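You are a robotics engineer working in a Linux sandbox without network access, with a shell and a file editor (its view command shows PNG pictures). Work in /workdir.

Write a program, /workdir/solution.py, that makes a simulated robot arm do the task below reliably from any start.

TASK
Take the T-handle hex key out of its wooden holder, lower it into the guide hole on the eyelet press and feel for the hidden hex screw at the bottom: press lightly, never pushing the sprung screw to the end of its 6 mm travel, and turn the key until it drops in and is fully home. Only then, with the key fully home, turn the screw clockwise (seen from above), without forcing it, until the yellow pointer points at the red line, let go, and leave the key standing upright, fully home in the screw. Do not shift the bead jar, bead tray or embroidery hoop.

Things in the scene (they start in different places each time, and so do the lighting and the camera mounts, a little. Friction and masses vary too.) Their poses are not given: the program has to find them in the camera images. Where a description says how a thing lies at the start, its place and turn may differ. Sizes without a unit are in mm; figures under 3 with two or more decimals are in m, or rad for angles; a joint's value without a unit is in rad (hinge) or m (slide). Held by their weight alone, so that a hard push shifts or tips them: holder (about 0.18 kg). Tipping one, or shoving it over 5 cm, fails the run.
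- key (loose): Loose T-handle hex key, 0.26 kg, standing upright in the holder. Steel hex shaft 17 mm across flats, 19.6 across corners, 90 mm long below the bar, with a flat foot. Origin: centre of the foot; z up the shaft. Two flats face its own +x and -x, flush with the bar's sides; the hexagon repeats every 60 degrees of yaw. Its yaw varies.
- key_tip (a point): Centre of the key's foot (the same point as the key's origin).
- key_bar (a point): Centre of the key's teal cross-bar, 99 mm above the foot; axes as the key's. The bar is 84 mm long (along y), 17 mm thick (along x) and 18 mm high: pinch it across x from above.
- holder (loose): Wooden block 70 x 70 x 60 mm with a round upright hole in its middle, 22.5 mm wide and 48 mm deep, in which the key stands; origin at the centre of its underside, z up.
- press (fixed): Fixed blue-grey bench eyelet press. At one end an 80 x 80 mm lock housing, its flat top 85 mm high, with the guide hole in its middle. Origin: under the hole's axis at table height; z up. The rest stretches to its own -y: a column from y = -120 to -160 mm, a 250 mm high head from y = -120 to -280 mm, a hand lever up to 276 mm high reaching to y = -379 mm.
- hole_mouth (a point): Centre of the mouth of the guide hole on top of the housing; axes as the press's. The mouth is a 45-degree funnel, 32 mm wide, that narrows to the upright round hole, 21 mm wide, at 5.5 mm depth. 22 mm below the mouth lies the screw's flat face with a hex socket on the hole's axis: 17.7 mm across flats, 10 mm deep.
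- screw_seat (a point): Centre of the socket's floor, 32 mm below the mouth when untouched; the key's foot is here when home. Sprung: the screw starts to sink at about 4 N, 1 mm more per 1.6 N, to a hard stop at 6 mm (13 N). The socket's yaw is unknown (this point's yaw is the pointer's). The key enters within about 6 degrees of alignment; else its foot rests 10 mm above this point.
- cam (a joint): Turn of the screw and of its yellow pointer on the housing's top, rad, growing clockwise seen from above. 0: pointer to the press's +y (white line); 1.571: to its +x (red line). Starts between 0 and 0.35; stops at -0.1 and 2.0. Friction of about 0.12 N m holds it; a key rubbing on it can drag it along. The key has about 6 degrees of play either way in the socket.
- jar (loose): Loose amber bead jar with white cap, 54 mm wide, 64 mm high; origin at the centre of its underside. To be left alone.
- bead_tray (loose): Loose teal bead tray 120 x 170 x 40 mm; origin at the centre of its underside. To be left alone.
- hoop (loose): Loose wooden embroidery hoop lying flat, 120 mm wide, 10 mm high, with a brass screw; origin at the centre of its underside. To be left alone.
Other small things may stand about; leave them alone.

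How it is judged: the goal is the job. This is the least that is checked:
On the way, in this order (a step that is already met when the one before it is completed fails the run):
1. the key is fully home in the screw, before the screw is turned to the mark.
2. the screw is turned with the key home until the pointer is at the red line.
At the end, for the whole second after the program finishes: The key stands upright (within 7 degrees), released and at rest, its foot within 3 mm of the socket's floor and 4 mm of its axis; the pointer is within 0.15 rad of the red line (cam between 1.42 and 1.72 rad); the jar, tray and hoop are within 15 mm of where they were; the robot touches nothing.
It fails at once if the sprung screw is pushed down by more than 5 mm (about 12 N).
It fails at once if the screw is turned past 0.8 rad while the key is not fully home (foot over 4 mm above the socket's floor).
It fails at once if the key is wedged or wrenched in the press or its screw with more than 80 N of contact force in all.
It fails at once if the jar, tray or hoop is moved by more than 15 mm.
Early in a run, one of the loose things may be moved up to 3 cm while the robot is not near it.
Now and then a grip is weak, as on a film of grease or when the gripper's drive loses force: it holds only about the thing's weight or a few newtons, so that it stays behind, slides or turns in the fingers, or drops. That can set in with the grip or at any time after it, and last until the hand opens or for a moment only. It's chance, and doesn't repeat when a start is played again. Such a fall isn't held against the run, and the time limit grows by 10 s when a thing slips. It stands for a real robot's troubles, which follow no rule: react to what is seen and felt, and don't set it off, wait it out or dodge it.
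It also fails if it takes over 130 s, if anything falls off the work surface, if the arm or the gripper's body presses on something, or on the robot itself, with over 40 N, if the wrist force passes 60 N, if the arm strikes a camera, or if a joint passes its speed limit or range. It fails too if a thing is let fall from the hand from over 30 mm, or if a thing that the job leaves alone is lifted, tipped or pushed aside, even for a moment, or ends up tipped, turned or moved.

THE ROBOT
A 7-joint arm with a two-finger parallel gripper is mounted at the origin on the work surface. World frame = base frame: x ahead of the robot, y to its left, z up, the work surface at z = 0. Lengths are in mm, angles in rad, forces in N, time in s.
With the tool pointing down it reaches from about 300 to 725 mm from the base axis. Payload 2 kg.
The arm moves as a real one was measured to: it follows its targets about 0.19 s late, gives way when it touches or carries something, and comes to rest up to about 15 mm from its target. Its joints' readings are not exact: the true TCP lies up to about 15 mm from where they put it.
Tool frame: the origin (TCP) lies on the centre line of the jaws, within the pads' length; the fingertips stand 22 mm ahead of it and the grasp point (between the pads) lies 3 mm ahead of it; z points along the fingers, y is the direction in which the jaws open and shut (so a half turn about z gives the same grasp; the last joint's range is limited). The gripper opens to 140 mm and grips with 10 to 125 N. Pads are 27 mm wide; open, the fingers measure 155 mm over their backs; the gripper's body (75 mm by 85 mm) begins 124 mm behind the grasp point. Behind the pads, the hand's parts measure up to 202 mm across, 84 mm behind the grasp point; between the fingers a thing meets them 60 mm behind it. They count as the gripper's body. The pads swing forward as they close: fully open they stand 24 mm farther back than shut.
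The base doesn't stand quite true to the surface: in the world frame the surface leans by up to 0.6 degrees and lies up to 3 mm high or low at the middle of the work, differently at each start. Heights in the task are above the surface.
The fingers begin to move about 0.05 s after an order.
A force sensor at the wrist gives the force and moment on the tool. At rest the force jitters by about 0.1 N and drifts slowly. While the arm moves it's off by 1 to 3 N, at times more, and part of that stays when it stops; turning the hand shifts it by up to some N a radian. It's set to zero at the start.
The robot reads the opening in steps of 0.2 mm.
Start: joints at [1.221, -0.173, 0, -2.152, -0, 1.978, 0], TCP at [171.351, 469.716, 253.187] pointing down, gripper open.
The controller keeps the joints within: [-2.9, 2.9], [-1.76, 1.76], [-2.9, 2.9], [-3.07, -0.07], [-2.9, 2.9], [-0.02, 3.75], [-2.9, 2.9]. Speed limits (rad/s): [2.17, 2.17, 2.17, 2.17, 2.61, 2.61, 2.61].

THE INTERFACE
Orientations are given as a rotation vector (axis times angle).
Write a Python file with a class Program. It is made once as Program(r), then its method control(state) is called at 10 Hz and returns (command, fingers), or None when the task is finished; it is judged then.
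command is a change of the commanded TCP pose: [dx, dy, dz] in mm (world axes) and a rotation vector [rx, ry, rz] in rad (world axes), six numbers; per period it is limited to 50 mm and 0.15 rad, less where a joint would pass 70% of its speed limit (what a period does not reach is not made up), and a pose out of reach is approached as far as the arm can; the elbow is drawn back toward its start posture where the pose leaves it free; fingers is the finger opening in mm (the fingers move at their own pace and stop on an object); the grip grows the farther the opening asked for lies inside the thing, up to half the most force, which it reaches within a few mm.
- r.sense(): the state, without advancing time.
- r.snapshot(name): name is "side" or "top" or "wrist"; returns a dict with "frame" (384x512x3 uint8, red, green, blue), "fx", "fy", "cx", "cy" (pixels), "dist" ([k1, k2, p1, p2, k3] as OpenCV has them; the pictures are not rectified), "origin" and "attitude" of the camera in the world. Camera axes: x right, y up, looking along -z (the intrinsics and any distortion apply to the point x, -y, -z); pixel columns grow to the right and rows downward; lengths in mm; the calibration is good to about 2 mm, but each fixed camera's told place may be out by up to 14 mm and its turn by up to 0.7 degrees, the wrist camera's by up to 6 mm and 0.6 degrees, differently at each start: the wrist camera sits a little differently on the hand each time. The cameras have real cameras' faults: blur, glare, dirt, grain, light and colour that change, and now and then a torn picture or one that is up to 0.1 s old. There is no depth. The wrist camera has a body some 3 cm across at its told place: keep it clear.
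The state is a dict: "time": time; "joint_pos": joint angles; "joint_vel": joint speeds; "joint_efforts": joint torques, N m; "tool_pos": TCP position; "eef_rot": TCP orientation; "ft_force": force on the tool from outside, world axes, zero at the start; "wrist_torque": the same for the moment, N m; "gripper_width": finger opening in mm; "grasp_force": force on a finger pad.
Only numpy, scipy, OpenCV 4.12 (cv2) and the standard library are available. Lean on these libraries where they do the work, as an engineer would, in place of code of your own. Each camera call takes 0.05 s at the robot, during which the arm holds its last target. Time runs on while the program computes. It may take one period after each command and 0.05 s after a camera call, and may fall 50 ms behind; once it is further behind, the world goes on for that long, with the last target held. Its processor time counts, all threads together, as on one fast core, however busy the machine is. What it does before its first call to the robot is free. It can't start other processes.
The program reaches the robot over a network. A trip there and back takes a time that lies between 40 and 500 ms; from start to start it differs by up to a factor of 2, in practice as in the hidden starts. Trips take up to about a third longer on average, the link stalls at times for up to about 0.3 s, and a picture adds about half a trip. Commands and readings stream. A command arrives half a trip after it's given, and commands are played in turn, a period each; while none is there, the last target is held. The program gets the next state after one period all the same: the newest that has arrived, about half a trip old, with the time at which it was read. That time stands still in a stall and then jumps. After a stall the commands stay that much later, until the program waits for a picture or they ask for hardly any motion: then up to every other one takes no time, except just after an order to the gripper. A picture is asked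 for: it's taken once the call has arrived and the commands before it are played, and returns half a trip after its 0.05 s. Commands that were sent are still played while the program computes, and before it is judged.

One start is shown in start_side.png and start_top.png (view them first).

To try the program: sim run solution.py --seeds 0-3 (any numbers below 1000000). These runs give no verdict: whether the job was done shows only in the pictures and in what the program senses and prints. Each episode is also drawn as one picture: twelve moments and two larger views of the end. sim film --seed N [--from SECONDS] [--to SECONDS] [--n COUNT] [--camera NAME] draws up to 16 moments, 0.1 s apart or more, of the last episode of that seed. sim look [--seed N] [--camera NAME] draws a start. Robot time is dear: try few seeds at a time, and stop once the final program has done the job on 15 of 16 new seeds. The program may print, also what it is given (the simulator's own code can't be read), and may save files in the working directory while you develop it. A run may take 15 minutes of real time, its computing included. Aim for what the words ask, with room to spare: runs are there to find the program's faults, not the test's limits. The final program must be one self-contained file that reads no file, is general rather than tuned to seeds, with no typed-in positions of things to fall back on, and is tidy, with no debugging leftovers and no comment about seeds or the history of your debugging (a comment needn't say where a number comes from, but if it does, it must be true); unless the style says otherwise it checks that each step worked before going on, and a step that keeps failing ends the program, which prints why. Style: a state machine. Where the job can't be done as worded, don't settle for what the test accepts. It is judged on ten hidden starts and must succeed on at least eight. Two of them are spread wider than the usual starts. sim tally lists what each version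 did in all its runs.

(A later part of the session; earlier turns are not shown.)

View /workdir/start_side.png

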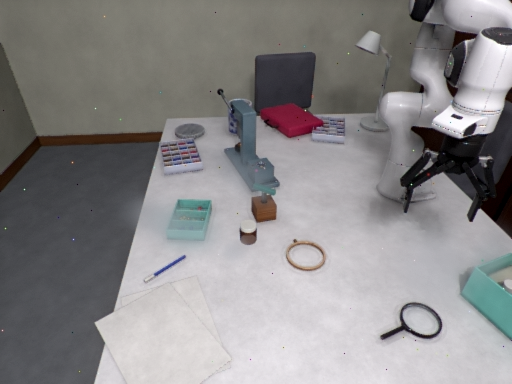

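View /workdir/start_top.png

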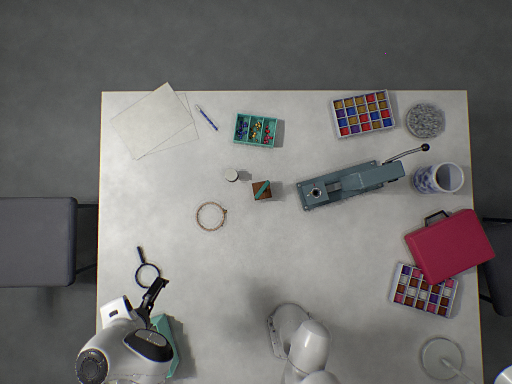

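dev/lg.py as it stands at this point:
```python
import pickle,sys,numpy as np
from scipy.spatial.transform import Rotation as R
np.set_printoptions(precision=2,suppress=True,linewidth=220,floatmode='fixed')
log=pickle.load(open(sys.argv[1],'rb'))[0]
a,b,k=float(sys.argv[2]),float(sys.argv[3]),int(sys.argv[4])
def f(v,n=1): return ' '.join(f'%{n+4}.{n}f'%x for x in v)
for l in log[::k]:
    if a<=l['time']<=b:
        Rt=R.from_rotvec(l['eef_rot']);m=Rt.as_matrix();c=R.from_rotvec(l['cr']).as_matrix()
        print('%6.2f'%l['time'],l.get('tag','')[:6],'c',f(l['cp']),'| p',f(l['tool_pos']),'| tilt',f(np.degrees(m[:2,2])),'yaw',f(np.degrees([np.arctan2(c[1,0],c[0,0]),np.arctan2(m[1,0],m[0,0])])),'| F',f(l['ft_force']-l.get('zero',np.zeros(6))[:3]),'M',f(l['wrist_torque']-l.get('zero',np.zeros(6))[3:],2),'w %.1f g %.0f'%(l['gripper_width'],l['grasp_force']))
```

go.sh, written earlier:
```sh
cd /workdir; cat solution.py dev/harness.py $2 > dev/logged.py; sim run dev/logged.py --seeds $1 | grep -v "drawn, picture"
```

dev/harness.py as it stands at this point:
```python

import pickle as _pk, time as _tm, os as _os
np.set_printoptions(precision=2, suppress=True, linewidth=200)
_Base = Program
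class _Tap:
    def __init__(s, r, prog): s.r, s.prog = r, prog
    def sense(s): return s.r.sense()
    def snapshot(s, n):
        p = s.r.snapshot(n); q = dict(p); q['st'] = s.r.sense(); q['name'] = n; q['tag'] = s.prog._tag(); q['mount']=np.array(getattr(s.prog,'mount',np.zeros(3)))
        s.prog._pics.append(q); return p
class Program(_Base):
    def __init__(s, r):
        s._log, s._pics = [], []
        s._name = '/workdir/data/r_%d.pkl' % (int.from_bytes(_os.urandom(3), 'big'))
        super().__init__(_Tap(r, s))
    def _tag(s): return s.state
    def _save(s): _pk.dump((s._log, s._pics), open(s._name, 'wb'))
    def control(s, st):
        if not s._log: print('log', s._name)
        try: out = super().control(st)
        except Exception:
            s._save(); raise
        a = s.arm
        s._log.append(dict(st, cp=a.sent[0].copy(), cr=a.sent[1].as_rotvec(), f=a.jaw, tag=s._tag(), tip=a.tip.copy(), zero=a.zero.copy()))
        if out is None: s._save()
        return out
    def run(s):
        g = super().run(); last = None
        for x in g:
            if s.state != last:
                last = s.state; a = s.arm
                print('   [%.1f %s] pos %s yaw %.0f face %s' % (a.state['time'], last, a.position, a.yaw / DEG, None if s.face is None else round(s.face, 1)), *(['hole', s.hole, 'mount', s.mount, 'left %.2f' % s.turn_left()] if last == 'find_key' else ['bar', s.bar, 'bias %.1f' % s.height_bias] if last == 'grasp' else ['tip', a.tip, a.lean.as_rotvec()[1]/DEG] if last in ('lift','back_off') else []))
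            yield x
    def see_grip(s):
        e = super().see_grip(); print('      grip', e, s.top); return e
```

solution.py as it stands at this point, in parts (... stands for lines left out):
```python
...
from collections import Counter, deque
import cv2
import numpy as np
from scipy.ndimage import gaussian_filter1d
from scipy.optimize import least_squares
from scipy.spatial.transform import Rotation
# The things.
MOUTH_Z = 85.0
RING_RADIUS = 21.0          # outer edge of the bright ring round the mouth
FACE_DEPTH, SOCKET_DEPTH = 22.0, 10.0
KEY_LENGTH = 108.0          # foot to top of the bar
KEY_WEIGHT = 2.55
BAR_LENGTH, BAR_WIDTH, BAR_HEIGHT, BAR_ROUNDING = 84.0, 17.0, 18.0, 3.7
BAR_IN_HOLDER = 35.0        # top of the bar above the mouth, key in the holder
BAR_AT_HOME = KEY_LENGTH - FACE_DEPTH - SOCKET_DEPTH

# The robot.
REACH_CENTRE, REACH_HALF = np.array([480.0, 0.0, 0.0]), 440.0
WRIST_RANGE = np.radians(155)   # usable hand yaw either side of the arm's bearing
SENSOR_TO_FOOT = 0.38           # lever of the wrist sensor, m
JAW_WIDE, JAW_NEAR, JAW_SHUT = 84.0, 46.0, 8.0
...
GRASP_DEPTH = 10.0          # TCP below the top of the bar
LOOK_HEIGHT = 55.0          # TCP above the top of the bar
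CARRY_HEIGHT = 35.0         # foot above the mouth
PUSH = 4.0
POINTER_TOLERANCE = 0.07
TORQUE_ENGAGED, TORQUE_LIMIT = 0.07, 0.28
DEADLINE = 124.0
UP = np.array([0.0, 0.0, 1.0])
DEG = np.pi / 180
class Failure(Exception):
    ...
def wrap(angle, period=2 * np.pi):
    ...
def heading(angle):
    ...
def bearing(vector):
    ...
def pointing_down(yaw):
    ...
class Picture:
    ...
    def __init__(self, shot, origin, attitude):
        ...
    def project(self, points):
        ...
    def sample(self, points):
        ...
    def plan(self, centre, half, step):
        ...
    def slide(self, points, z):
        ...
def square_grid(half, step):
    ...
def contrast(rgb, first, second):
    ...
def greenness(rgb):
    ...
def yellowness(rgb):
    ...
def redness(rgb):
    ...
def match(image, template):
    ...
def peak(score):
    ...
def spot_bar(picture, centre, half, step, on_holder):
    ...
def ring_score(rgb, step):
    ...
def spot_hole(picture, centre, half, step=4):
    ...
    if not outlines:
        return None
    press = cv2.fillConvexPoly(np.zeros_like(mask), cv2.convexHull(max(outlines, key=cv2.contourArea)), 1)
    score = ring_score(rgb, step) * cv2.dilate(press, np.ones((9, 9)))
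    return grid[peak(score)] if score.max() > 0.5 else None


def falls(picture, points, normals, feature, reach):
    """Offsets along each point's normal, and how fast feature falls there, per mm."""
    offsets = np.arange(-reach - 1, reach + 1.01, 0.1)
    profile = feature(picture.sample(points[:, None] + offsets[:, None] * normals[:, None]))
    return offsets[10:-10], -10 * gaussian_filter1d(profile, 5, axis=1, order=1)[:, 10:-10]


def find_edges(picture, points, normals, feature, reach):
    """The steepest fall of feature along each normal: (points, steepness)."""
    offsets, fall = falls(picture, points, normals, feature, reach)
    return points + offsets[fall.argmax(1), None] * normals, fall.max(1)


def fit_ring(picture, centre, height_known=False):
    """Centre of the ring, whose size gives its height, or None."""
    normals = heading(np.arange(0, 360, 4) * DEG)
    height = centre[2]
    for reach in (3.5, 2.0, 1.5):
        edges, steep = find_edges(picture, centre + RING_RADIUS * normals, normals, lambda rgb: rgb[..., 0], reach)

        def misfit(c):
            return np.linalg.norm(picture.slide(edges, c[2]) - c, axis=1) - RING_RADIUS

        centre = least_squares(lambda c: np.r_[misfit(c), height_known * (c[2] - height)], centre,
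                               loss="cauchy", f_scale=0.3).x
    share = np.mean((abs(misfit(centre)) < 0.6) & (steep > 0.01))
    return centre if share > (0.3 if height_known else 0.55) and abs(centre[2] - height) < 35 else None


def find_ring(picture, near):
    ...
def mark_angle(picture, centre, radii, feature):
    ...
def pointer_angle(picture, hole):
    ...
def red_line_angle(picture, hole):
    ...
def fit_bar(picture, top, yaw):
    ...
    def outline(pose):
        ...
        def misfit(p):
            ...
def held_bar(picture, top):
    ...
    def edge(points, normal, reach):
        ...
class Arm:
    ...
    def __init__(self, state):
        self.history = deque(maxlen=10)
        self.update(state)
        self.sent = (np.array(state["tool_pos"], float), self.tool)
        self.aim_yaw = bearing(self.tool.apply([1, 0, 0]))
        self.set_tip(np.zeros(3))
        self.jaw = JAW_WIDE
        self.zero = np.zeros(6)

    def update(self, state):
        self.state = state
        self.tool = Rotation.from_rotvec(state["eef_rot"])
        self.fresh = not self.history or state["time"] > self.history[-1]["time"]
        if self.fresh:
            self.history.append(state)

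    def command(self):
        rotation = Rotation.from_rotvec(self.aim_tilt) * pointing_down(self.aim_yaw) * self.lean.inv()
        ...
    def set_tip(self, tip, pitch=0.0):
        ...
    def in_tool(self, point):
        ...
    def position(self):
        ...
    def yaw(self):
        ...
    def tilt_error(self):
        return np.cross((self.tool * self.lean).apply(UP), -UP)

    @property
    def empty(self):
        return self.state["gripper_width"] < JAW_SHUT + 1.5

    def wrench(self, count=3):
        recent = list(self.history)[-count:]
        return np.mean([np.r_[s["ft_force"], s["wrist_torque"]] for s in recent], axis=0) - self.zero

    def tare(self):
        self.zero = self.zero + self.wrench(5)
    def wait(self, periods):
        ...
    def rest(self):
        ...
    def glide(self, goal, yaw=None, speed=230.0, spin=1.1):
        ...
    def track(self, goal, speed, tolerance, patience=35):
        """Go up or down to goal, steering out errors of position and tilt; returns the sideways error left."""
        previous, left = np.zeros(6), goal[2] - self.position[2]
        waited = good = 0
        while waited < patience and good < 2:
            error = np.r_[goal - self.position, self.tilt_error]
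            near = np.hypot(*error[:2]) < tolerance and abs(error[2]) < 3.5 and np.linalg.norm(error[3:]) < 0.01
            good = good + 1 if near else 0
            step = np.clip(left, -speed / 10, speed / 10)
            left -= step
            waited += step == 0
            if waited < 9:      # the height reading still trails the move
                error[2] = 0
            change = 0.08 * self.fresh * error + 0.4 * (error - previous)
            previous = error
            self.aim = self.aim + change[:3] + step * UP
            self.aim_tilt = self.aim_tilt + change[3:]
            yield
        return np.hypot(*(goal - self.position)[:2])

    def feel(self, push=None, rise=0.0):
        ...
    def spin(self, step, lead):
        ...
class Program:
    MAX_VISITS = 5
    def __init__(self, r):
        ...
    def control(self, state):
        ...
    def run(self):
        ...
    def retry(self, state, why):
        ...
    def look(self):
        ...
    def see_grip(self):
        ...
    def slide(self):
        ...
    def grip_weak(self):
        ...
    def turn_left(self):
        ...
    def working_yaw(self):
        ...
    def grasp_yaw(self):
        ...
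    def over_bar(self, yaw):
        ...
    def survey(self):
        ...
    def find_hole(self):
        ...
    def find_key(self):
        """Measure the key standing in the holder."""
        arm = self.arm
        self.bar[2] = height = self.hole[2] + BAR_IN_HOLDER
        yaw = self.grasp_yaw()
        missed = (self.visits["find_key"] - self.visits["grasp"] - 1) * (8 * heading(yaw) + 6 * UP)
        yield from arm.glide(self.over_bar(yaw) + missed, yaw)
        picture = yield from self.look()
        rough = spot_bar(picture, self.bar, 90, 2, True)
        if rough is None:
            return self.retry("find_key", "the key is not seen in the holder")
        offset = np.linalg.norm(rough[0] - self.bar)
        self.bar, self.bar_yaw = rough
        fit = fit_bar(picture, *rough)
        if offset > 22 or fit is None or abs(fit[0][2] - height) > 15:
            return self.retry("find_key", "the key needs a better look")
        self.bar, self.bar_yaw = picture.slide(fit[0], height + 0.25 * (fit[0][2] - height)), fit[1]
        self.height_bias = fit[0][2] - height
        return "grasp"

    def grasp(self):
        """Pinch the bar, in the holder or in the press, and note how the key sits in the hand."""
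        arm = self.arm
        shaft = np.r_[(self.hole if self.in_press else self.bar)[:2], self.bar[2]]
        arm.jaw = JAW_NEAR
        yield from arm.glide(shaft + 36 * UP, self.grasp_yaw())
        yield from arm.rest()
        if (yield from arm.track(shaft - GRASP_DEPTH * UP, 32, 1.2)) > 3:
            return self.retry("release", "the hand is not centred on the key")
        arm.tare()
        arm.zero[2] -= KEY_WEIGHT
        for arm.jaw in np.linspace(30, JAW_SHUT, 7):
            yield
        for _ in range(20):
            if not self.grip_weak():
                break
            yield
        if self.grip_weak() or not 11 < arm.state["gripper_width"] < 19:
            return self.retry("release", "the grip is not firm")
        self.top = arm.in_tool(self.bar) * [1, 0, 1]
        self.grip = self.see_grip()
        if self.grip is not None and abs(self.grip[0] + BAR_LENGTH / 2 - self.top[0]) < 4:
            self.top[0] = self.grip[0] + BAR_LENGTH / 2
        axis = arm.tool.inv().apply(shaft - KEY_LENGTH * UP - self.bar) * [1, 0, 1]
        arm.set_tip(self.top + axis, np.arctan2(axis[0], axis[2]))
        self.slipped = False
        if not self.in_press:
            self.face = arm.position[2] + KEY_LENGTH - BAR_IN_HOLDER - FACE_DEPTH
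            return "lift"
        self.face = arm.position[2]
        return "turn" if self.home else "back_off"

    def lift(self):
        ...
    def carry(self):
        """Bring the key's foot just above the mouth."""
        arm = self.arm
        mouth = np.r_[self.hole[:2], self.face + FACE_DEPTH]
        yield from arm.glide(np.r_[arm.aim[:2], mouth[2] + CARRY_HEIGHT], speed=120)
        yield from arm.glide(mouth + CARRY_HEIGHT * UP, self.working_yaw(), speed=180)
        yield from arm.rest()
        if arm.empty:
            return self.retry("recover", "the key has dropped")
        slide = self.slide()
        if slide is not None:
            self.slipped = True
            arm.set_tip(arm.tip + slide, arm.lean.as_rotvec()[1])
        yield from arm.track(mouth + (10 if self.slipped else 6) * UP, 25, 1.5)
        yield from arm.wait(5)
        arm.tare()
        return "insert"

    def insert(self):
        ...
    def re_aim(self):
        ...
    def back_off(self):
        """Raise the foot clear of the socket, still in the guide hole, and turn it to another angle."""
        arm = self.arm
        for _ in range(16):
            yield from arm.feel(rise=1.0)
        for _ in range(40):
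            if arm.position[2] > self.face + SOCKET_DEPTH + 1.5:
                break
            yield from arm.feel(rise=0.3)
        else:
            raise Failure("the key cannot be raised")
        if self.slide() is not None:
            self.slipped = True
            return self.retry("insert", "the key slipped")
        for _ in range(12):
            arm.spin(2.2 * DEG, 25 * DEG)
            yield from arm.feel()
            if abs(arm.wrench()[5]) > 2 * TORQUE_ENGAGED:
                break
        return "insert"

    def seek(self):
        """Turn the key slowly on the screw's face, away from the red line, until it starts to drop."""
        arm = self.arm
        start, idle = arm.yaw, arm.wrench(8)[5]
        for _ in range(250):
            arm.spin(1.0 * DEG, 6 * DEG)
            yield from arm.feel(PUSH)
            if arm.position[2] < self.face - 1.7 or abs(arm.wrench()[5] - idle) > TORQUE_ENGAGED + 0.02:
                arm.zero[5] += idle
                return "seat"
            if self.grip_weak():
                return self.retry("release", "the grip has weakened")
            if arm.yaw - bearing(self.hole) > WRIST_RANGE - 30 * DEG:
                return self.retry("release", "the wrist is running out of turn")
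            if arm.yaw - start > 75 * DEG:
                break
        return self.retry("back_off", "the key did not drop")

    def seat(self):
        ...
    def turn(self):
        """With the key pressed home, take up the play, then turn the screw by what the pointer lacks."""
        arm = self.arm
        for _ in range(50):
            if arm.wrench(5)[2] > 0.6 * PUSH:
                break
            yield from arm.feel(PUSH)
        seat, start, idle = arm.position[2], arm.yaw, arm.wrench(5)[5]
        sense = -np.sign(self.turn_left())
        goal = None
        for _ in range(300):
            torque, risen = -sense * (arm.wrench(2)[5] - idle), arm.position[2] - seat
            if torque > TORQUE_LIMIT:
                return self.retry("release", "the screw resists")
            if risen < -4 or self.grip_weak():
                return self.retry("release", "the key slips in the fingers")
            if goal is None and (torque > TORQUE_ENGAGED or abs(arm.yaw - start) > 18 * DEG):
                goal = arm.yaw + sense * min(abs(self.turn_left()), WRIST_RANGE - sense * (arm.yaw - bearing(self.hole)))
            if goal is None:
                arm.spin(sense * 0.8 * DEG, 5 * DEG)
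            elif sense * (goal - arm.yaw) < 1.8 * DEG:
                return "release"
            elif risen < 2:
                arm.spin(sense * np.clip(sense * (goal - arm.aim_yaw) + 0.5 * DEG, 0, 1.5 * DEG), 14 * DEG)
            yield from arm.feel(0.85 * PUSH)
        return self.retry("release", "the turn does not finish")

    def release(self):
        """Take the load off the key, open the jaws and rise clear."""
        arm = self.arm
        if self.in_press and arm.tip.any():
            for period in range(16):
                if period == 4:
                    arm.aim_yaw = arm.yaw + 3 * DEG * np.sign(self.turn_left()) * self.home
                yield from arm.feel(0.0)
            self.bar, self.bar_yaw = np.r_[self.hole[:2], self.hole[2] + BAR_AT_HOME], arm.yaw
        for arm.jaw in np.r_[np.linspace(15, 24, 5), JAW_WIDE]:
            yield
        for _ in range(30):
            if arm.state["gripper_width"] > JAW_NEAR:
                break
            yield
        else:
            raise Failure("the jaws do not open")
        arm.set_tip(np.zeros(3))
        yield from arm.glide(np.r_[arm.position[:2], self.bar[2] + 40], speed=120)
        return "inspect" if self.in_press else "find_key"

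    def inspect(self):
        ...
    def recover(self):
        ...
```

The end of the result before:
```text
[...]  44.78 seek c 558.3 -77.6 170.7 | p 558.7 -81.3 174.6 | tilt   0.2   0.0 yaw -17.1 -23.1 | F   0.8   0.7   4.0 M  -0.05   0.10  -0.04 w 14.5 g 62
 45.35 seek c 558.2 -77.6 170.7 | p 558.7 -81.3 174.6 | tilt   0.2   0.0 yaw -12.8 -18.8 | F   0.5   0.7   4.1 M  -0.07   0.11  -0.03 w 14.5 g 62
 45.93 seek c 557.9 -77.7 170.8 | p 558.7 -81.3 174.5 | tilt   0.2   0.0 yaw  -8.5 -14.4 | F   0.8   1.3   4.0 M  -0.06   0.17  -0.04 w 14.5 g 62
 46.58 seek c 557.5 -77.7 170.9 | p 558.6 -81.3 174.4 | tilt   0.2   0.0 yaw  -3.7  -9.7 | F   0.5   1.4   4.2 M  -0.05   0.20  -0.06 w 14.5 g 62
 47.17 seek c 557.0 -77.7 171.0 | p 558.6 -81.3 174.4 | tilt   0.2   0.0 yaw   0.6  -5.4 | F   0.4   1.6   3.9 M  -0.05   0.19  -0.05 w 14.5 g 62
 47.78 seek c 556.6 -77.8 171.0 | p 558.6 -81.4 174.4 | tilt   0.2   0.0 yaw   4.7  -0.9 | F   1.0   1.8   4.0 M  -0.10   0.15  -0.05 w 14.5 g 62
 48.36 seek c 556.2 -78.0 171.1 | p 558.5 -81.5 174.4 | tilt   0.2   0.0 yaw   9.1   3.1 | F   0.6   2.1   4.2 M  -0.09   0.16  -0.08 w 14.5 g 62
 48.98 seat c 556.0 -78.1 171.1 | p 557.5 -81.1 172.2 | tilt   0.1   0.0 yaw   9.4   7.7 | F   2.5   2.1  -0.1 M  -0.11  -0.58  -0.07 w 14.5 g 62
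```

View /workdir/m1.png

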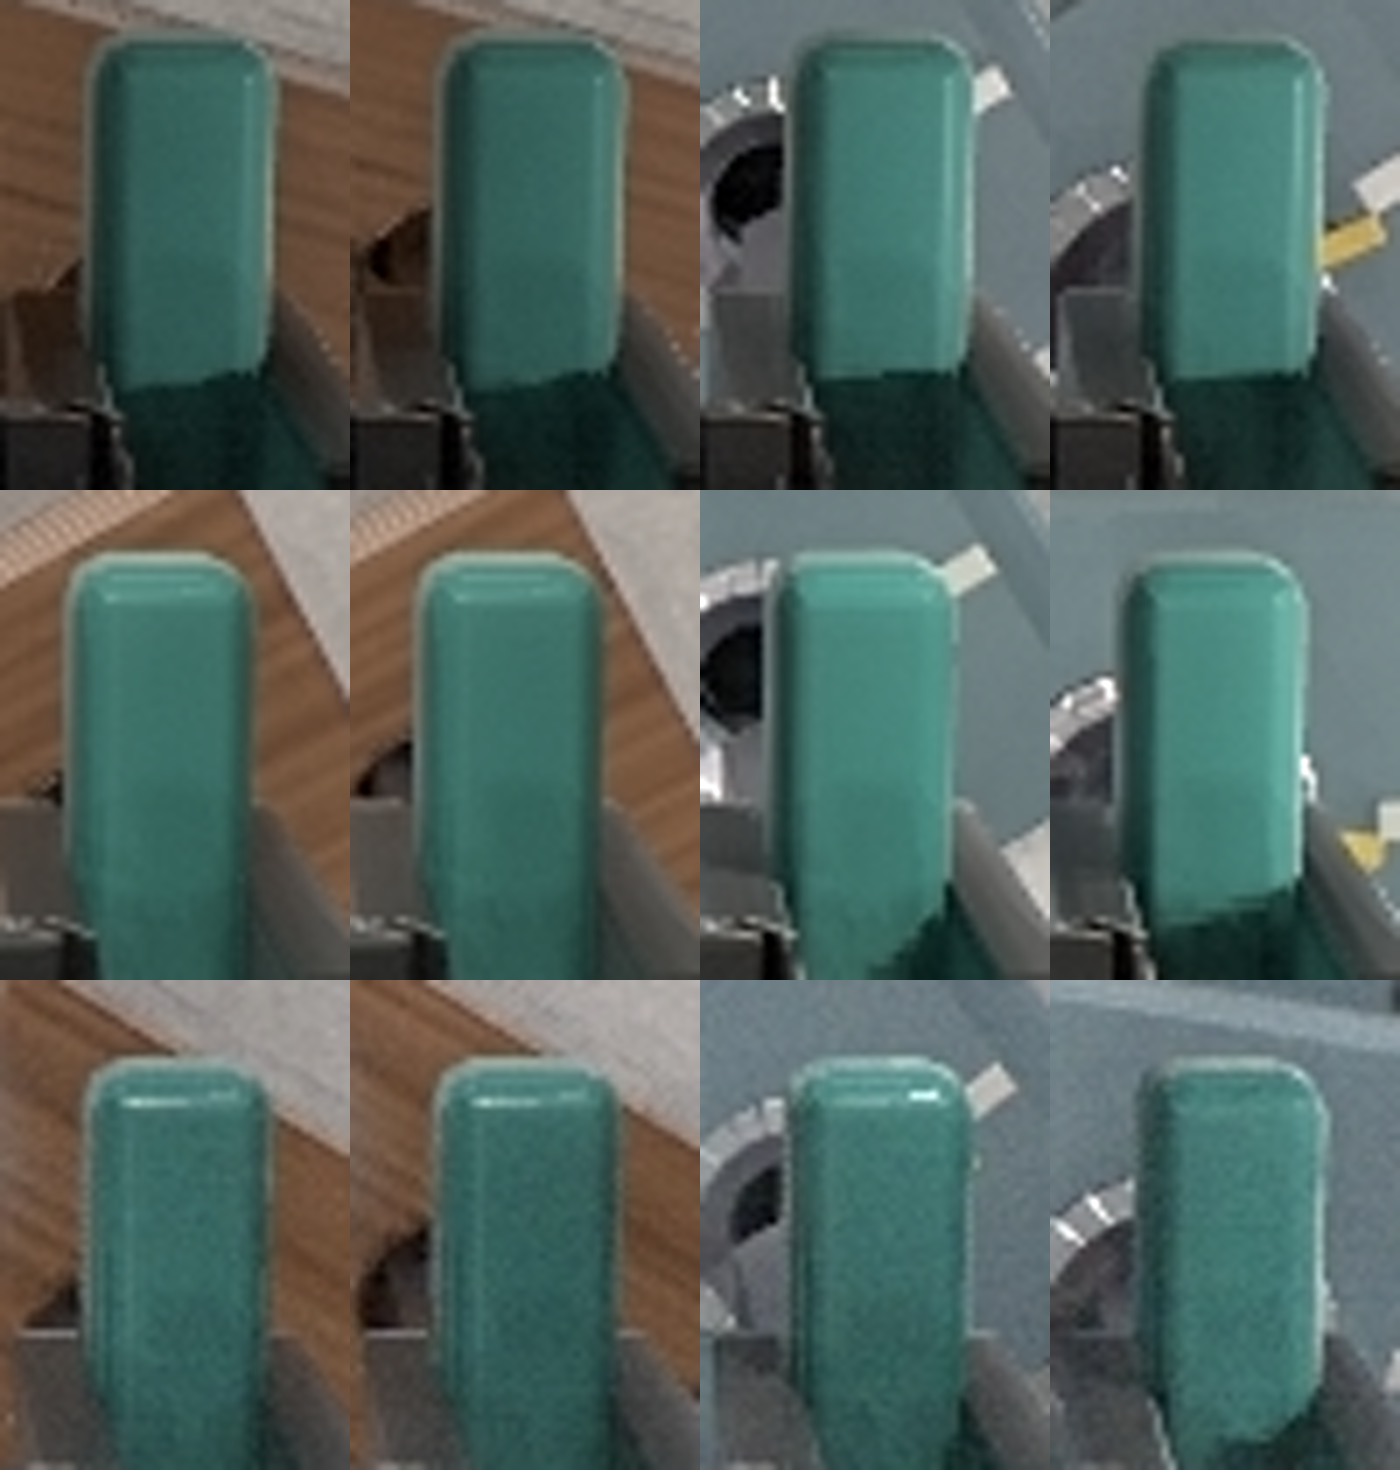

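```bash
cd /workdir; cat > dev/t4.py <<'E'
exec(open('solution.py').read())
import pickle,glob
np.set_printoptions(precision=2,suppress=True,linewidth=200)
def held(picture,top,feat,lev,sm):
    def edge(points, normal, reach):
        offsets=np.arange(-reach,reach,0.1)
        prof=gaussian_filter1d(np.median(feat(picture.sample(points[:,None]+offsets[:,None]*normal)),axis=0),sm)
        inside=np.percentile(prof,80);outside=np.percentile(prof[-25:],50)
        k=np.flatnonzero(prof>outside+lev*(inside-outside))
        return offsets[k[-1]]
    x, y = np.eye(3)[:2]
    end = top - BAR_LENGTH / 2 * x + (BAR_HEIGHT - BAR_ROUNDING) * UP
    outward = edge(end + np.linspace(-4, 4, 9)[:, None] * y, -x, 14)
    strip = end + (np.linspace(4, 18, 15)[:, None] - outward) * x
    near = edge(strip + BAR_WIDTH / 2 * y, y, 6.5)
    far = edge(strip - BAR_WIDTH / 2 * y - (BAR_HEIGHT - 2 * BAR_ROUNDING) * UP, -y, 6.5)
    return np.array([outward,near,far,(near-far)/2])
D=[]
for fn in glob.glob('data/r_*.pkl'):
    log,pics=pickle.load(open(fn,'rb'));L=[]
    for p in pics:
        if p['st']['grasp_force']>30:
            Rt=Rotation.from_rotvec(p['st']['eef_rot']).inv()
            if not L: 
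                q=[q for q in pics if q['name']=='wrist'][0];Rq=Rotation.from_rotvec(q['st']['eef_rot']).inv();cam=(Rq.apply(q['origin']-q['st']['tool_pos']),Rq*Rotation.from_rotvec(q['attitude']))
            elif p['tag']=='grasp':break
            L.append(Picture(p,cam[0]+p['mount'],cam[1]))
    D.append(L)
    m=Rotation.from_rotvec([l['eef_rot'] for l in log]).as_matrix();W=np.array([l['wrist_torque'] for l in log]);g=np.array([l['grasp_force'] for l in log])
    n=np.argmax(g>1);A=np.c_[np.ones(len(g)),m[:,0,0],m[:,1,0]];c=np.linalg.solve(A[:n].T@A[:n]+np.diag([0,.3,.3]),A[:n].T@W[:n]);k=(g<1)&(np.arange(len(g))>n)
    if k.any():print(fn,'late residual',(W-A@c)[k].mean(0),'raw',W[k].mean(0))
for name,f in [('green',greenness),('teal',lambda c:-redness(c)),('g2',lambda c:np.minimum(contrast(c,1,0),2*contrast(c,1,2)+.02)),('gb',lambda c:np.maximum(greenness(c),0))]:
  for lev in(.35,.5,.65):
    res=[np.array([held(P,np.array([-1,0,-9.]),f,lev,4) for P in L]) for L in D if len(L)>1]
    d=np.vstack([r[1:]-r[0] for r in res]);print(name,lev,'mean',d.mean(0),'sd',d.std(0),'max',abs(d).max(0),'width',np.mean([r[0,1]+r[0,2] for r in res]).round(2))
E
python3 dev/t4.py
```

```text
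data/r_10894549.pkl late residual [0.   0.03 0.01] raw [-0.06 -0.06 -0.12]
data/r_9717323.pkl late residual [ 0.02  0.05 -0.01] raw [-0.22  0.09 -0.1 ]
data/r_10604623.pkl late residual [-0.02  0.06 -0.01] raw [-0.05  0.1   0.19]
data/r_7343508.pkl late residual [-0.03  0.06 -0.  ] raw [ 0.22 -0.06 -0.06]
data/r_3241597.pkl late residual [ 0.01  0.03 -0.  ] raw [ 0.12  0.04 -0.01]
data/r_11698527.pkl late residual [-0.01  0.06 -0.  ] raw [ 0.14  0.11 -0.11]
green 0.35 mean [-0.19 -0.37 -0.18 -0.1 ] sd [0.24 0.3  0.18 0.16] max [0.6  1.   0.6  0.35] width -0.3
green 0.5 mean [-0.13 -0.3  -0.15 -0.08] sd [0.25 0.24 0.19 0.11] max [0.5  0.8  0.6  0.25] width -1.2
green 0.65 mean [-0.15 -0.25 -0.19 -0.03] sd [0.3  0.23 0.21 0.11] max [0.7  0.8  0.8  0.25] width -1.97
teal 0.35 mean [-0.27 -0.69 -0.38 -0.15] sd [0.22 0.41 0.25 0.16] max [0.6 1.5 0.8 0.4] width 0.07
teal 0.5 mean [-0.25 -0.56 -0.32 -0.12] sd [0.24 0.34 0.25 0.13] max [0.6  1.3  0.7  0.35] width -0.9
teal 0.65 mean [-0.24 -0.44 -0.29 -0.08] sd [0.3  0.27 0.23 0.11] max [0.8  1.1  0.8  0.25] width -1.79
g2 0.35 mean [ 0.35 -0.42 -0.02 -0.2 ] sd [0.4  0.66 1.35 0.72] max [1.6  2.   5.7  2.85] width 1.13
g2 0.5 mean [-0.02 -0.65 -0.4  -0.12] sd [0.33 0.46 0.44 0.29] max [0.8  1.6  1.6  0.95] width 0.5
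g2 0.65 mean [-0.41 -0.8  -0.53 -0.14] sd [0.44 0.61 0.44 0.34] max [1.5 2.7 1.8 1.4] width -0.09
gb 0.35 mean [-0.14 -0.08  0.1  -0.09] sd [0.23 0.2  0.17 0.13] max [0.5 0.5 0.4 0.3] width -1.0
gb 0.5 mean [-0.13 -0.11  0.03 -0.07] sd [0.25 0.19 0.16 0.12] max [0.5  0.5  0.3  0.25] width -1.66
gb 0.65 mean [-0.1  -0.1  -0.01 -0.05] sd [0.31 0.21 0.2  0.12] max [0.7  0.6  0.6  0.25] width -2.36
```

```bash
cd /workdir; cat > dev/ed.py <<'E'
def edit(pairs,fn='/workdir/solution.py'):
    s=open(fn).read()
    for a,b in pairs:
        assert s.count(a)==1,(s.count(a),a)
        s=s.replace(a,b)
    open(fn,'w').write(s)
def between(a,b,fn='/workdir/solution.py'):
    s=open(fn).read();i=s.index(a);return s[i:s.index(b,i)]
E
python3 - <<'E'
import sys;sys.path.insert(0,'dev')
from ed import *
edit([
(between('def falls(','def fit_ring'),'''def profiles(picture, points, normals, feature, reach):
    """Offsets along the points' normals, 0.1 mm apart, and feature sampled at them."""
    offsets = np.arange(-reach, reach + 0.01, 0.1)
    return offsets, feature(picture.sample(points[:, None] + offsets[:, None] * normals[..., None, :]))


def find_edges(picture, points, normals, feature, reach):
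    """The steepest fall of feature along each normal: (points, fall per mm)."""
    offsets, values = profiles(picture, points, normals, feature, reach + 1)
    fall = -10 * gaussian_filter1d(values, 5, axis=1, order=1)[:, 10:-10]
    return points + offsets[10:-10][fall.argmax(1), None] * normals, fall.max(1)


'''),
(between('    def edge(points, normal, reach):','    x, y = np.eye'),'''    def edge(points, normal, reach):
        """The outermost place where the green is half gone; highlights make other edges further in."""
        offsets, values = profiles(picture, points, normal, greenness, reach)
        green = gaussian_filter1d(np.median(np.maximum(values, 0), axis=0), 4)
        inside, outside = np.percentile(green, 85), np.median(green[-25:])
        clear = inside > 0.015 and outside < 0.4 * inside
        return offsets[green > (inside + outside) / 2][-1] if clear else np.nan

'''),
(between('    strip = end +','\n\n# ------'),'''    strip = end + (np.linspace(4, 18, 15)[:, None] - outward) * x
    near = edge(strip + BAR_WIDTH / 2 * y, y, 6.5)
    far = edge(strip - BAR_WIDTH / 2 * y - (BAR_HEIGHT - 2 * BAR_ROUNDING) * UP, -y, 6.5)
    if not -5 < near + far < 0.5:
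        return None
    return end - (outward + EDGE_SHORTFALL) * x + (near - far) / 2 * y
'''),
('BAR_IN_HOLDER = 35.0','EDGE_SHORTFALL = 0.8        # the green of the held bar ends this far inside its outline\nBAR_IN_HOLDER = 35.0'),
('''        self.history = deque(maxlen=10)
''','''        self.history = deque(maxlen=10)
        self.unloaded = []              # states with nothing in the hand
        self.bias = np.zeros((3, 6))    # of the wrist sensor: constant, and per cosine and sine of the hand's yaw
'''),
('''        self.zero = np.zeros(6)

''','\n'),
('''            self.history.append(state)
''','''            self.history.append(state)
            if state["grasp_force"] < 1 and state["gripper_width"] > JAW_NEAR:
                self.unloaded.append(state)
'''),
(between('    def wrench(self','    def wait('),'''    @staticmethod
    def readings(states):
        """The terms of the sensor's bias, and its raw force and moment, one row for each state."""
        forward = Rotation.from_rotvec([s["eef_rot"] for s in states]).apply([1, 0, 0])
        return (np.c_[np.ones(len(states)), forward[:, :2]],
                np.array([np.r_[s["ft_force"], s["wrist_torque"]] for s in states]))

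    def wrench(self, count=3):
        terms, raw = self.readings(list(self.history)[-count:])
        return np.mean(raw - terms @ self.bias, axis=0)

    def tare(self, weight=0.0):
        """Zero the sensor as if weight were held, and learn from the free moves how its moments shift with yaw."""
        terms, raw = self.readings(self.unloaded)
        self.bias[:, 3:] = np.linalg.solve(terms.T @ terms + np.diag([0, 0.3, 0.3]), terms.T @ raw[:, 3:])
        self.bias[0] += self.wrench(5) - [0, 0, weight, 0, 0, 0]

'''),
('''        arm.tare()
        arm.zero[2] -= KEY_WEIGHT
''','''        arm.tare(KEY_WEIGHT)
'''),
('abs(error[2]) < 3.5','abs(error[2]) < 4.5'),
('height + 0.25 * (fit[0][2] - height))','height + 0.4 * (fit[0][2] - height))'),
('self.face = arm.position[2] + KEY_LENGTH - BAR_IN_HOLDER - FACE_DEPTH','self.face = self.hole[2] - FACE_DEPTH - 1'),
(between('''        for _ in range(16):
            yield from arm.feel(rise=1.0)''','        else:'),'''        for _ in range(80):
            risen = arm.position[2] - self.face
            if risen > SOCKET_DEPTH + 1:
                break
            yield from arm.feel(rise=1.2 if risen < 2 else 0.5)
'''),
('''                break
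        return "insert"
''','''                break
        arm.aim = np.r_[arm.aim[:2], arm.position[2]]
        return "insert"
'''),
('start, idle = arm.yaw, arm.wrench(8)[5]','start = arm.yaw'),
(''' or abs(arm.wrench()[5] - idle) > TORQUE_ENGAGED + 0.02:
                arm.zero[5] += idle
''',''' or abs(arm.wrench()[5]) > TORQUE_ENGAGED + 0.02:
'''),
('seat, start, idle = arm.position[2], arm.yaw, arm.wrench(5)[5]','seat, start = arm.position[2], arm.yaw'),
('-sense * (arm.wrench(2)[5] - idle)','-sense * arm.wrench(2)[5]'),
('''            if goal is None and (torque > TORQUE_ENGAGED or abs(arm.yaw - start) > 18 * DEG):
''','''            if goal is None and abs(arm.yaw - start) > 22 * DEG:
                self.home = False
                return self.retry("release", "the key turns without the screw")
            if goal is None and torque > TORQUE_ENGAGED:
'''),
('for period in range(16):','for period in range(14):'),
])
E
sed -i 's/zero=a.zero.copy()/zero=(lambda t:(t[0]@a.bias)[0])(a.readings([st]))/' dev/harness.py
python3 dev/lg.py data/r_7343508.pkl 18 24 3
time bash dev/go.sh 7-14
```

```text
 18.06 grasp c 533.7 249.6 113.3 | p 533.6 243.7 116.2 | tilt  -0.0  -0.1 yaw -104.4 -103.5 | F   0.1   0.1   2.6 M  -0.01   0.01  -0.01 w 22.7 g 0
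 18.33 lift c 533.8 248.1 115.7 | p 533.9 243.9 116.4 | tilt   0.0  -0.1 yaw -104.4 -103.5 | F   0.2  -0.1   2.1 M  -0.03   0.02  -0.01 w 14.9 g 61
 19.21 lift c 533.9 243.8 125.4 | p 533.8 244.0 116.4 | tilt   0.0  -0.1 yaw -104.4 -103.5 | F   0.0   0.0   2.7 M  -0.01   0.02  -0.01 w 15.4 g 50
 19.52 lift c 534.0 243.9 134.4 | p 533.9 243.9 116.4 | tilt   0.0  -0.1 yaw -104.4 -103.5 | F  -0.3   0.6   2.9 M   0.22   0.21  -0.01 w 15.4 g 50
 19.83 lift c 533.4 244.7 143.4 | p 534.8 242.3 116.6 | tilt   0.1  -0.1 yaw -104.4 -103.6 | F  -0.2   0.2  -0.3 M   0.07   0.07  -0.00 w 15.4 g 50
 20.14 lift c 532.6 245.3 152.4 | p 535.9 242.0 120.7 | tilt   0.1  -0.1 yaw -104.4 -103.7 | F  -0.0   0.6  -0.6 M   0.01   0.13   0.00 w 15.4 g 50
 20.45 lift c 532.1 245.6 154.5 | p 535.9 242.2 130.7 | tilt   0.1  -0.1 yaw -104.4 -103.7 | F   0.0  -0.0  -0.5 M  -0.04   0.07  -0.00 w 15.4 g 50
 20.71 lift c 531.7 245.7 154.5 | p 535.7 242.7 137.5 | tilt   0.1  -0.1 yaw -104.4 -103.6 | F  -0.3  -0.4  -0.3 M  -0.02   0.05   0.01 w 15.4 g 50
 21.65 lift c 530.7 246.1 162.5 | p 535.4 243.2 143.2 | tilt   0.2  -0.1 yaw -104.4 -103.6 | F  -0.2   0.1  -0.5 M  -0.01   0.00   0.01 w 15.4 g 50
 21.94 lift c 530.4 246.3 174.5 | p 535.4 243.2 143.2 | tilt   0.2  -0.1 yaw -104.4 -103.6 | F  -0.1   0.1  -0.4 M  -0.00   0.00   0.01 w 15.4 g 50
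 22.24 lift c 530.5 246.6 184.9 | p 534.5 243.1 147.5 | tilt  -0.0  -0.2 yaw -104.4 -103.5 | F   0.4   0.3  -1.2 M  -0.01  -0.01  -0.00 w 15.4 g 50
 22.55 carry c 530.3 246.7 192.8 | p 534.6 243.2 161.4 | tilt   0.0  -0.2 yaw -104.4 -103.5 | F   0.3   0.1  -0.6 M  -0.01  -0.02  -0.01 w 15.4 g 50
 22.83 carry c 530.0 246.9 216.6 | p 534.9 243.4 172.1 | tilt   0.1  -0.2 yaw -104.4 -103.5 | F  -0.2  -0.2  -0.3 M  -0.01  -0.00  -0.01 w 15.4 g 50
 23.14 carry c 530.1 245.6 224.4 | p 534.4 243.3 178.0 | tilt   0.1  -0.2 yaw -104.0 -103.5 | F   0.1   0.1  -1.4 M  -0.02  -0.01   0.00 w 15.4 g 50
 23.44 carry c 533.2 226.4 224.4 | p 534.2 244.4 200.7 | tilt   0.1  -0.2 yaw -99.1 -103.4 | F   0.3   0.1  -0.6 M  -0.02  -0.01   0.00 w 15.4 g 50
 23.71 carry c 539.0 190.8 224.4 | p 534.3 244.7 214.8 | tilt   0.4  -0.1 yaw -89.9 -103.5 | F  -0.3  -0.0  -0.2 M   0.02   0.02   0.00 w 15.4 g 50
seed 7: ran (67.88 s, 0.06 s of it while the program computed)
  peaks (forces smoothed over 0.04 s; joint_speed as a share of its limit): {'wrist_N': 3.58, 'joint_speed': 0.43}
  printed:
    log /workdir/data/r_8961924.pkl
       [0.0 find_hole] pos [171.8  470.05 254.05] yaw 70 face None
       [12.1 find_key] pos [628.24 -98.37 207.46] yaw -53 face None hole [ 623.8  -102.47   94.19] mount [-2.33 -0.01  0.  ] left 1.27
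       [15.2 grasp] pos [564.82  51.04 182.92] yaw -99 face None bar [545.95  44.82 128.47] bias -1.8
          grip [-44.37   0.1    4.62] [ 0.03  0.   -9.68]
       [23.4 lift] pos [547.23  46.98  20.47] yaw -104 face 71.2 tip [-2.3   0.   98.32] 0.0357083758892031
          grip [-44.37   0.1    4.62] [-2.37  0.   -9.68]
       [27.7 carry] pos [548.12  47.09  57.54] yaw -104 face 71.2
          grip [-44.77  -0.2    4.62] [-2.37  0.   -9.68]
       [35.8 insert] pos [ 623.92 -102.99   98.71] yaw -54 face 71.2
       [45.5 seek] pos [ 623.22 -102.05   71.22] yaw -54 face 71.2
       [48.0 seat] pos [ 623.1  -102.45   67.96] yaw -41 face 71.2
          grip [-44.77  -0.25   4.62] [-2.37  0.   -9.68]
       [51.8 turn] pos [ 623.38 -102.57   61.52] yaw -40 face 71.2
       [60.5 release] pos [ 623.8  -101.46   61.46] yaw -118 face 71.2
       [64.0 inspect] pos [ 624.1  -101.    163.99] yaw -116 face 71.2
    Pointer +0.040 rad short of the red line; key leaning 1.0 degrees, seen +1.6 mm from home.
    Done: the key is home and the pointer is at the red line.
seed 8: ran (63.84 s, 0.05 s of it while the program computed)
  peaks (forces smoothed over 0.04 s; joint_speed as a share of its limit): {'wrist_N': 3.54, 'joint_speed': 0.44}
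  printed:
    log /workdir/data/r_8260933.pkl
       [0.0 find_hole] pos [171.82 470.08 254.08] yaw 70 face None
       [9.7 find_key] pos [445.42 -52.12 208.18] yaw -51 face None hole [446.86 -50.85  93.28] mount [-2.87 -0.13  0.  ] left 1.46
       [12.6 grasp] pos [545.72  67.61 183.28] yaw -99 face None bar [538.81  74.12 126.7 ] bias -4.0
          grip [-42.91   0.1    5.68] [ 0.39  0.   -8.62]
       [17.8 lift] pos [539.65  75.33  18.7 ] yaw -97 face 70.3 tip [-0.8   0.   99.38] 0.05922503942094163
          grip [-42.91   0.15   5.68] [-0.91  0.   -8.62]
       [21.8 carry] pos [540.55  74.47  62.52] yaw -97 face 70.3
          grip [-43.21  -0.15   5.68] [-0.91  0.   -8.62]
       [30.6 insert] pos [445.93 -51.14  98.82] yaw -21 face 70.3
       [40.1 seek] pos [447.01 -51.1   69.47] yaw -21 face 69.5
       [45.5 seat] pos [446.33 -51.26  67.05] yaw 19 face 69.5
          grip [-42.61   0.     5.68] [-0.91  0.   -8.62]
       [49.6 turn] pos [446.82 -50.91  59.74] yaw 23 face 69.5
       [56.9 release] pos [445.9  -49.99  59.7 ] yaw -62 face 69.5
       [60.2 inspect] pos [448.28 -49.08 164.26] yaw -60 face 69.5
    Pointer +0.023 rad short of the red line; key leaning 0.9 degrees, seen +2.5 mm from home.
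    Done: the key is home and the pointer is at the red line.
seed 9: ran (72.09 s, 0.06 s of it while the program computed)
  peaks (forces smoothed over 0.04 s; joint_speed as a share of its limit): {'wrist_N': 3.2, 'joint_speed': 0.36}
  printed:
    log /workdir/data/r_14465528.pkl
       [0.0 find_hole] pos [171.79 470.1  254.09] yaw 70 face None
       [10.9 find_key] pos [ 501.97 -188.64  204.43] yaw -62 face None hole [ 502.13 -186.11   93.94] mount [-0.12  3.84  0.  ] left 1.26
       [15.9 grasp] pos [633.09 217.13 183.25] yaw -119 face None bar [611.71 219.48 127.12] bias -4.6
          grip [-41.75  -0.25   4.41] [ 0.65  0.   -9.89]
       [23.8 lift] pos [612.37 219.57  19.12] yaw -119 face 70.9 tip [ 0.55  0.   98.11] 0.16050725602616425
          grip [-41.85  -0.25   4.41] [ 0.25  0.   -9.89]
       [27.9 carry] pos [613.52 217.77  57.76] yaw -119 face 70.9
          grip [-42.05  -0.45   4.41] [ 0.25  0.   -9.89]
       [38.7 insert] pos [ 501.62 -186.31   99.36] yaw -32 face 70.9
       [48.5 seek] pos [ 502.25 -186.52   71.14] yaw -32 face 71.1
       [53.4 seat] pos [ 502.25 -186.23   68.83] yaw 2 face 71.1
          grip [-41.95  -0.5    4.41] [ 0.25  0.   -9.89]
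       [57.4 turn] pos [ 502.81 -185.85   61.43] yaw 4 face 71.1
       [64.8 release] pos [ 502.39 -186.65   61.33] yaw -71 face 71.1
       [68.3 inspect] pos [ 503.49 -186.47  163.22] yaw -69 face 71.1
    Pointer +0.032 rad short of the red line; key leaning 0.7 degrees, seen +2.5 mm from home.
    Done: the key is home and the pointer is at the red line.
seed 10: ran (64.13 s)
  peaks (forces smoothed over 0.04 s; joint_speed as a share of its limit): {'wrist_N': 3.24, 'joint_speed': 0.47}
  printed:
    log /workdir/data/r_13935813.pkl
       [0.0 find_hole] pos [171.8  470.07 254.06] yaw 70 face None
       [10.7 find_key] pos [ 564.34 -135.1   203.59] yaw -56 face None hole [ 557.9  -133.75   89.08] mount [-4.62 -3.51  0.  ] left 1.54
       [14.0 grasp] pos [573.02  80.11 179.92] yaw -119 face None bar [572.74  83.2  123.5 ] bias -1.5
          grip [-42.19  -0.7    5.43] [ 0.91 -0.   -8.87]
       [19.1 lift] pos [572.97  84.38  15.51] yaw -125 face 66.1 tip [ 0.06 -0.   99.13] 0.13145995785318867
          grip [-42.19  -0.65   5.43] [-0.19 -0.   -8.87]
       [23.2 carry] pos [573.62  84.79  58.2 ] yaw -125 face 66.1
          grip [-42.19  -0.95   5.43] [-0.19 -0.   -8.87]
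       [31.1 insert] pos [ 557.11 -134.78   93.58] yaw -42 face 66.1
       [41.3 seek] pos [ 558.1  -134.17   65.92] yaw -42 face 65.9
       [44.5 seat] pos [ 557.16 -133.76   62.93] yaw -18 face 65.9
          grip [-41.99  -0.85   5.43] [-0.19 -0.   -8.87]
       [48.2 turn] pos [ 557.72 -133.96   56.11] yaw -17 face 65.9
       [57.2 release] pos [ 558.06 -132.92   56.03] yaw -109 face 65.9
       [60.6 inspect] pos [ 560.76 -132.6   165.02] yaw -107 face 65.9
    Pointer +0.020 rad short of the red line; key leaning 0.8 degrees, seen +0.8 mm from home.
    Done: the key is home and the pointer is at the red line.
seed 11: ran (82.04 s, 0.05 s of it while the program computed)
  peaks (forces smoothed over 0.04 s; joint_speed as a share of its limit): {'wrist_N': 5.25, 'joint_speed': 0.37}
  printed:
    log /workdir/data/r_6038594.pkl
       [0.0 find_hole] pos [171.8  470.06 254.04] yaw 70 face None
       [10.3 find_key] pos [ 474.74 -183.6   202.77] yaw -65 face None hole [ 478.73 -188.81   88.09] mount [-5.85  4.23  0.  ] left 1.26
       [13.6 grasp] pos [447.07  58.02 177.65] yaw -59 face None bar [445.89  49.95 122.2 ] bias -2.2
          grip [-43.26   0.25   4.85] [-0.56  0.   -9.45]
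       [18.8 lift] pos [446.24  51.01  14.2 ] yaw -57 face 65.1 tip [-1.1   0.   98.55] 0.08864336301634283
          grip [-43.16   0.2    4.85] [-1.26  0.   -9.45]
       [22.8 carry] pos [446.89  51.71  56.74] yaw -57 face 65.1
          grip [-43.26   0.35   4.85] [-1.26  0.   -9.45]
       [30.1 insert] pos [ 477.01 -189.05   93.57] yaw -62 face 65.1
       [39.2 seek] pos [ 476.9  -188.1    66.66] yaw -62 face 66.7
    49 s, seek: the key did not drop; going to 'back_off'.
       [48.7 back_off] pos [ 477.16 -189.13   66.32] yaw 14 face 66.7 tip [-1.1   0.   98.55] 0.08864336301634283
          grip [-42.26   0.3    4.85] [-1.26  0.   -9.45]
       [53.4 insert] pos [ 478.45 -190.61   81.69] yaw 33 face 66.7
       [60.7 seek] pos [ 477.91 -190.73   66.18] yaw 44 face 66.2
       [62.6 seat] pos [ 478.46 -190.98   64.3 ] yaw 54 face 66.2
          grip [-42.76   0.45   4.85] [-1.26  0.   -9.45]
       [66.9 turn] pos [ 478.6  -190.85   56.91] yaw 59 face 66.2
       [73.2 release] pos [ 477.15 -189.14   56.48] yaw -15 face 66.2
       [76.4 inspect] pos [ 477.35 -188.56  168.18] yaw -14 face 66.2
    Pointer +0.013 rad short of the red line; key leaning 1.4 degrees, seen +20.1 mm from home.
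    Done: the key is home and the pointer is at the red line.
seed 12: ran (72.57 s, 0.05 s of it while the program computed)
  peaks (forces smoothed over 0.04 s; joint_speed as a share of its limit): {'wrist_N': 3.44, 'joint_speed': 0.37}
  printed:
    log /workdir/data/r_5031190.pkl
       [0.0 find_hole] pos [171.81 470.07 254.06] yaw 70 face None
       [9.3 find_key] pos [447.99  36.91 211.61] yaw -36 face None hole [447.45  41.95  97.78] mount [ 0.62 -0.7   0.  ] left 1.51
    13 s, find_key: the key needs a better look; going to 'find_key'.
    15 s, find_key: the key needs a better look; going to 'find_key'.
       [17.2 grasp] pos [659.66 237.49 195.12] yaw -101 face None bar [635.83 248.93 132.11] bias -1.7
          grip [-43.52  -1.6    4.56] [ 0.38  0.   -9.74]
       [25.4 lift] pos [636.81 250.64  24.11] yaw -104 face 74.8 tip [-1.28  0.   98.26] 0.12372773160688101
          grip [-43.42  -1.6    4.56] [-1.52  0.   -9.74]
       [29.6 carry] pos [638.46 249.38  59.27] yaw -104 face 74.8
          grip [-43.22  -1.4    4.56] [-1.52  0.   -9.74]
       [39.6 insert] pos [447.28  39.13 103.6 ] yaw -42 face 74.8
       [49.6 seek] pos [447.21  41.17  72.89] yaw -42 face 72.9
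       [52.1 seat] pos [446.59  40.97  70.79] yaw -29 face 72.9
          grip [-43.22  -1.5    4.56] [-1.52  0.   -9.74]
       [55.8 turn] pos [447.02  42.14  63.03] yaw -28 face 72.9
       [65.2 release] pos [447.1   42.91  63.02] yaw -118 face 72.9
       [68.7 inspect] pos [448.51  43.76 167.64] yaw -116 face 72.9
    Pointer +0.007 rad short of the red line; key leaning 0.8 degrees, seen -2.4 mm from home.
    Done: the key is home and the pointer is at the red line.
seed 13: ran (75.87 s, 0.05 s of it while the program computed)
  peaks (forces smoothed over 0.04 s; joint_speed as a share of its limit): {'wrist_N': 3.28, 'joint_speed': 0.37}
  printed:
    log /workdir/data/r_3317697.pkl
       [0.0 find_hole] pos [171.79 470.08 254.07] yaw 70 face None
       [11.7 find_key] pos [ 626.57 -140.06  206.6 ] yaw -55 face None hole [ 618.23 -142.48   94.72] mount [-0.43  4.97  0.  ] left 1.25
       [15.9 grasp] pos [516.31 214.31 186.88] yaw -29 face None bar [502.66 178.74 130.03] bias 0.8
          grip [-42.18  -0.15   4.58] [-0.18  0.   -9.72]
       [24.2 lift] pos [502.89 179.13  22.03] yaw -31 face 71.7 tip [-0.34  0.   98.27] -0.08923811437146142
          grip [-42.28  -0.15   4.58] [-0.18  0.   -9.72]
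       [28.4 carry] pos [503.7  179.6   61.43] yaw -31 face 71.7
          grip [-42.48  -0.1    4.58] [-0.18  0.   -9.72]
       [37.0 insert] pos [ 618.7  -141.06  100.49] yaw -53 face 71.7
       [47.2 seek] pos [ 618.28 -141.94   72.28] yaw -53 face 72.3
       [56.3 seat] pos [ 618.   -142.94   70.36] yaw 4 face 72.3
          grip [-42.38  -0.15   4.58] [-0.18  0.   -9.72]
       [61.0 turn] pos [ 618.57 -142.89   62.55] yaw 7 face 72.3
       [68.7 release] pos [ 618.57 -142.73   62.25] yaw -71 face 72.3
       [72.2 inspect] pos [ 620.67 -140.01  167.26] yaw -69 face 72.3
    Pointer +0.014 rad short of the red line; key leaning 0.5 degrees, seen -4.6 mm from home.
    Done: the key is home and the pointer is at the red line.
seed 14: ran (68.39 s, 0.05 s of it while the program computed)
  peaks (forces smoothed over 0.04 s; joint_speed as a share of its limit): {'wrist_N': 3.41, 'joint_speed': 0.37}
  printed:
    log /workdir/data/r_13220154.pkl
       [0.0 find_hole] pos [171.83 470.06 254.06] yaw 70 face None
       [10.6 find_key] pos [ 526.17 -167.54  207.29] yaw -60 face None hole [ 525.98 -167.79   92.71] mount [-3.73  1.91  0.  ] left 1.40
       [15.5 grasp] pos [595.98 240.38 182.25] yaw -49 face None bar [589.16 211.07 128.14] bias 1.1
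          grip [-42.82  -0.75   4.64] [ 0.28 -0.   -9.66]
       [23.5 lift] pos [588.19 211.71  20.14] yaw -53 face 69.7 tip [-0.89  0.   98.34] -0.03915335455052055
          grip [-42.82  -0.75   4.64] [-0.82 -0.   -9.66]
       [27.7 carry] pos [588.87 210.62  60.14] yaw -53 face 69.7
          grip [-42.62  -0.9    4.64] [-0.82 -0.   -9.66]
       [36.7 insert] pos [ 525.6  -168.44   98.43] yaw -21 face 69.7
       [45.5 seek] pos [ 524.98 -167.87   71.7 ] yaw -21 face 71.7
       [49.6 seat] pos [ 523.95 -168.86   69.05] yaw 6 face 71.7
          grip [-42.52  -0.75   4.64] [-0.82 -0.   -9.66]
       [53.6 turn] pos [ 524.43 -168.63   61.99] yaw 8 face 71.7
       [61.3 release] pos [ 525.14 -165.88   61.78] yaw -73 face 71.7
       [64.6 inspect] pos [ 526.51 -166.06  165.37] yaw -71 face 71.7
    Pointer +0.020 rad short of the red line; key leaning 0.8 degrees, seen -2.8 mm from home.
    Done: the key is home and the pointer is at the red line.
8 run

real	6m18.617s
user	0m0.058s
sys	0m0.030s
```

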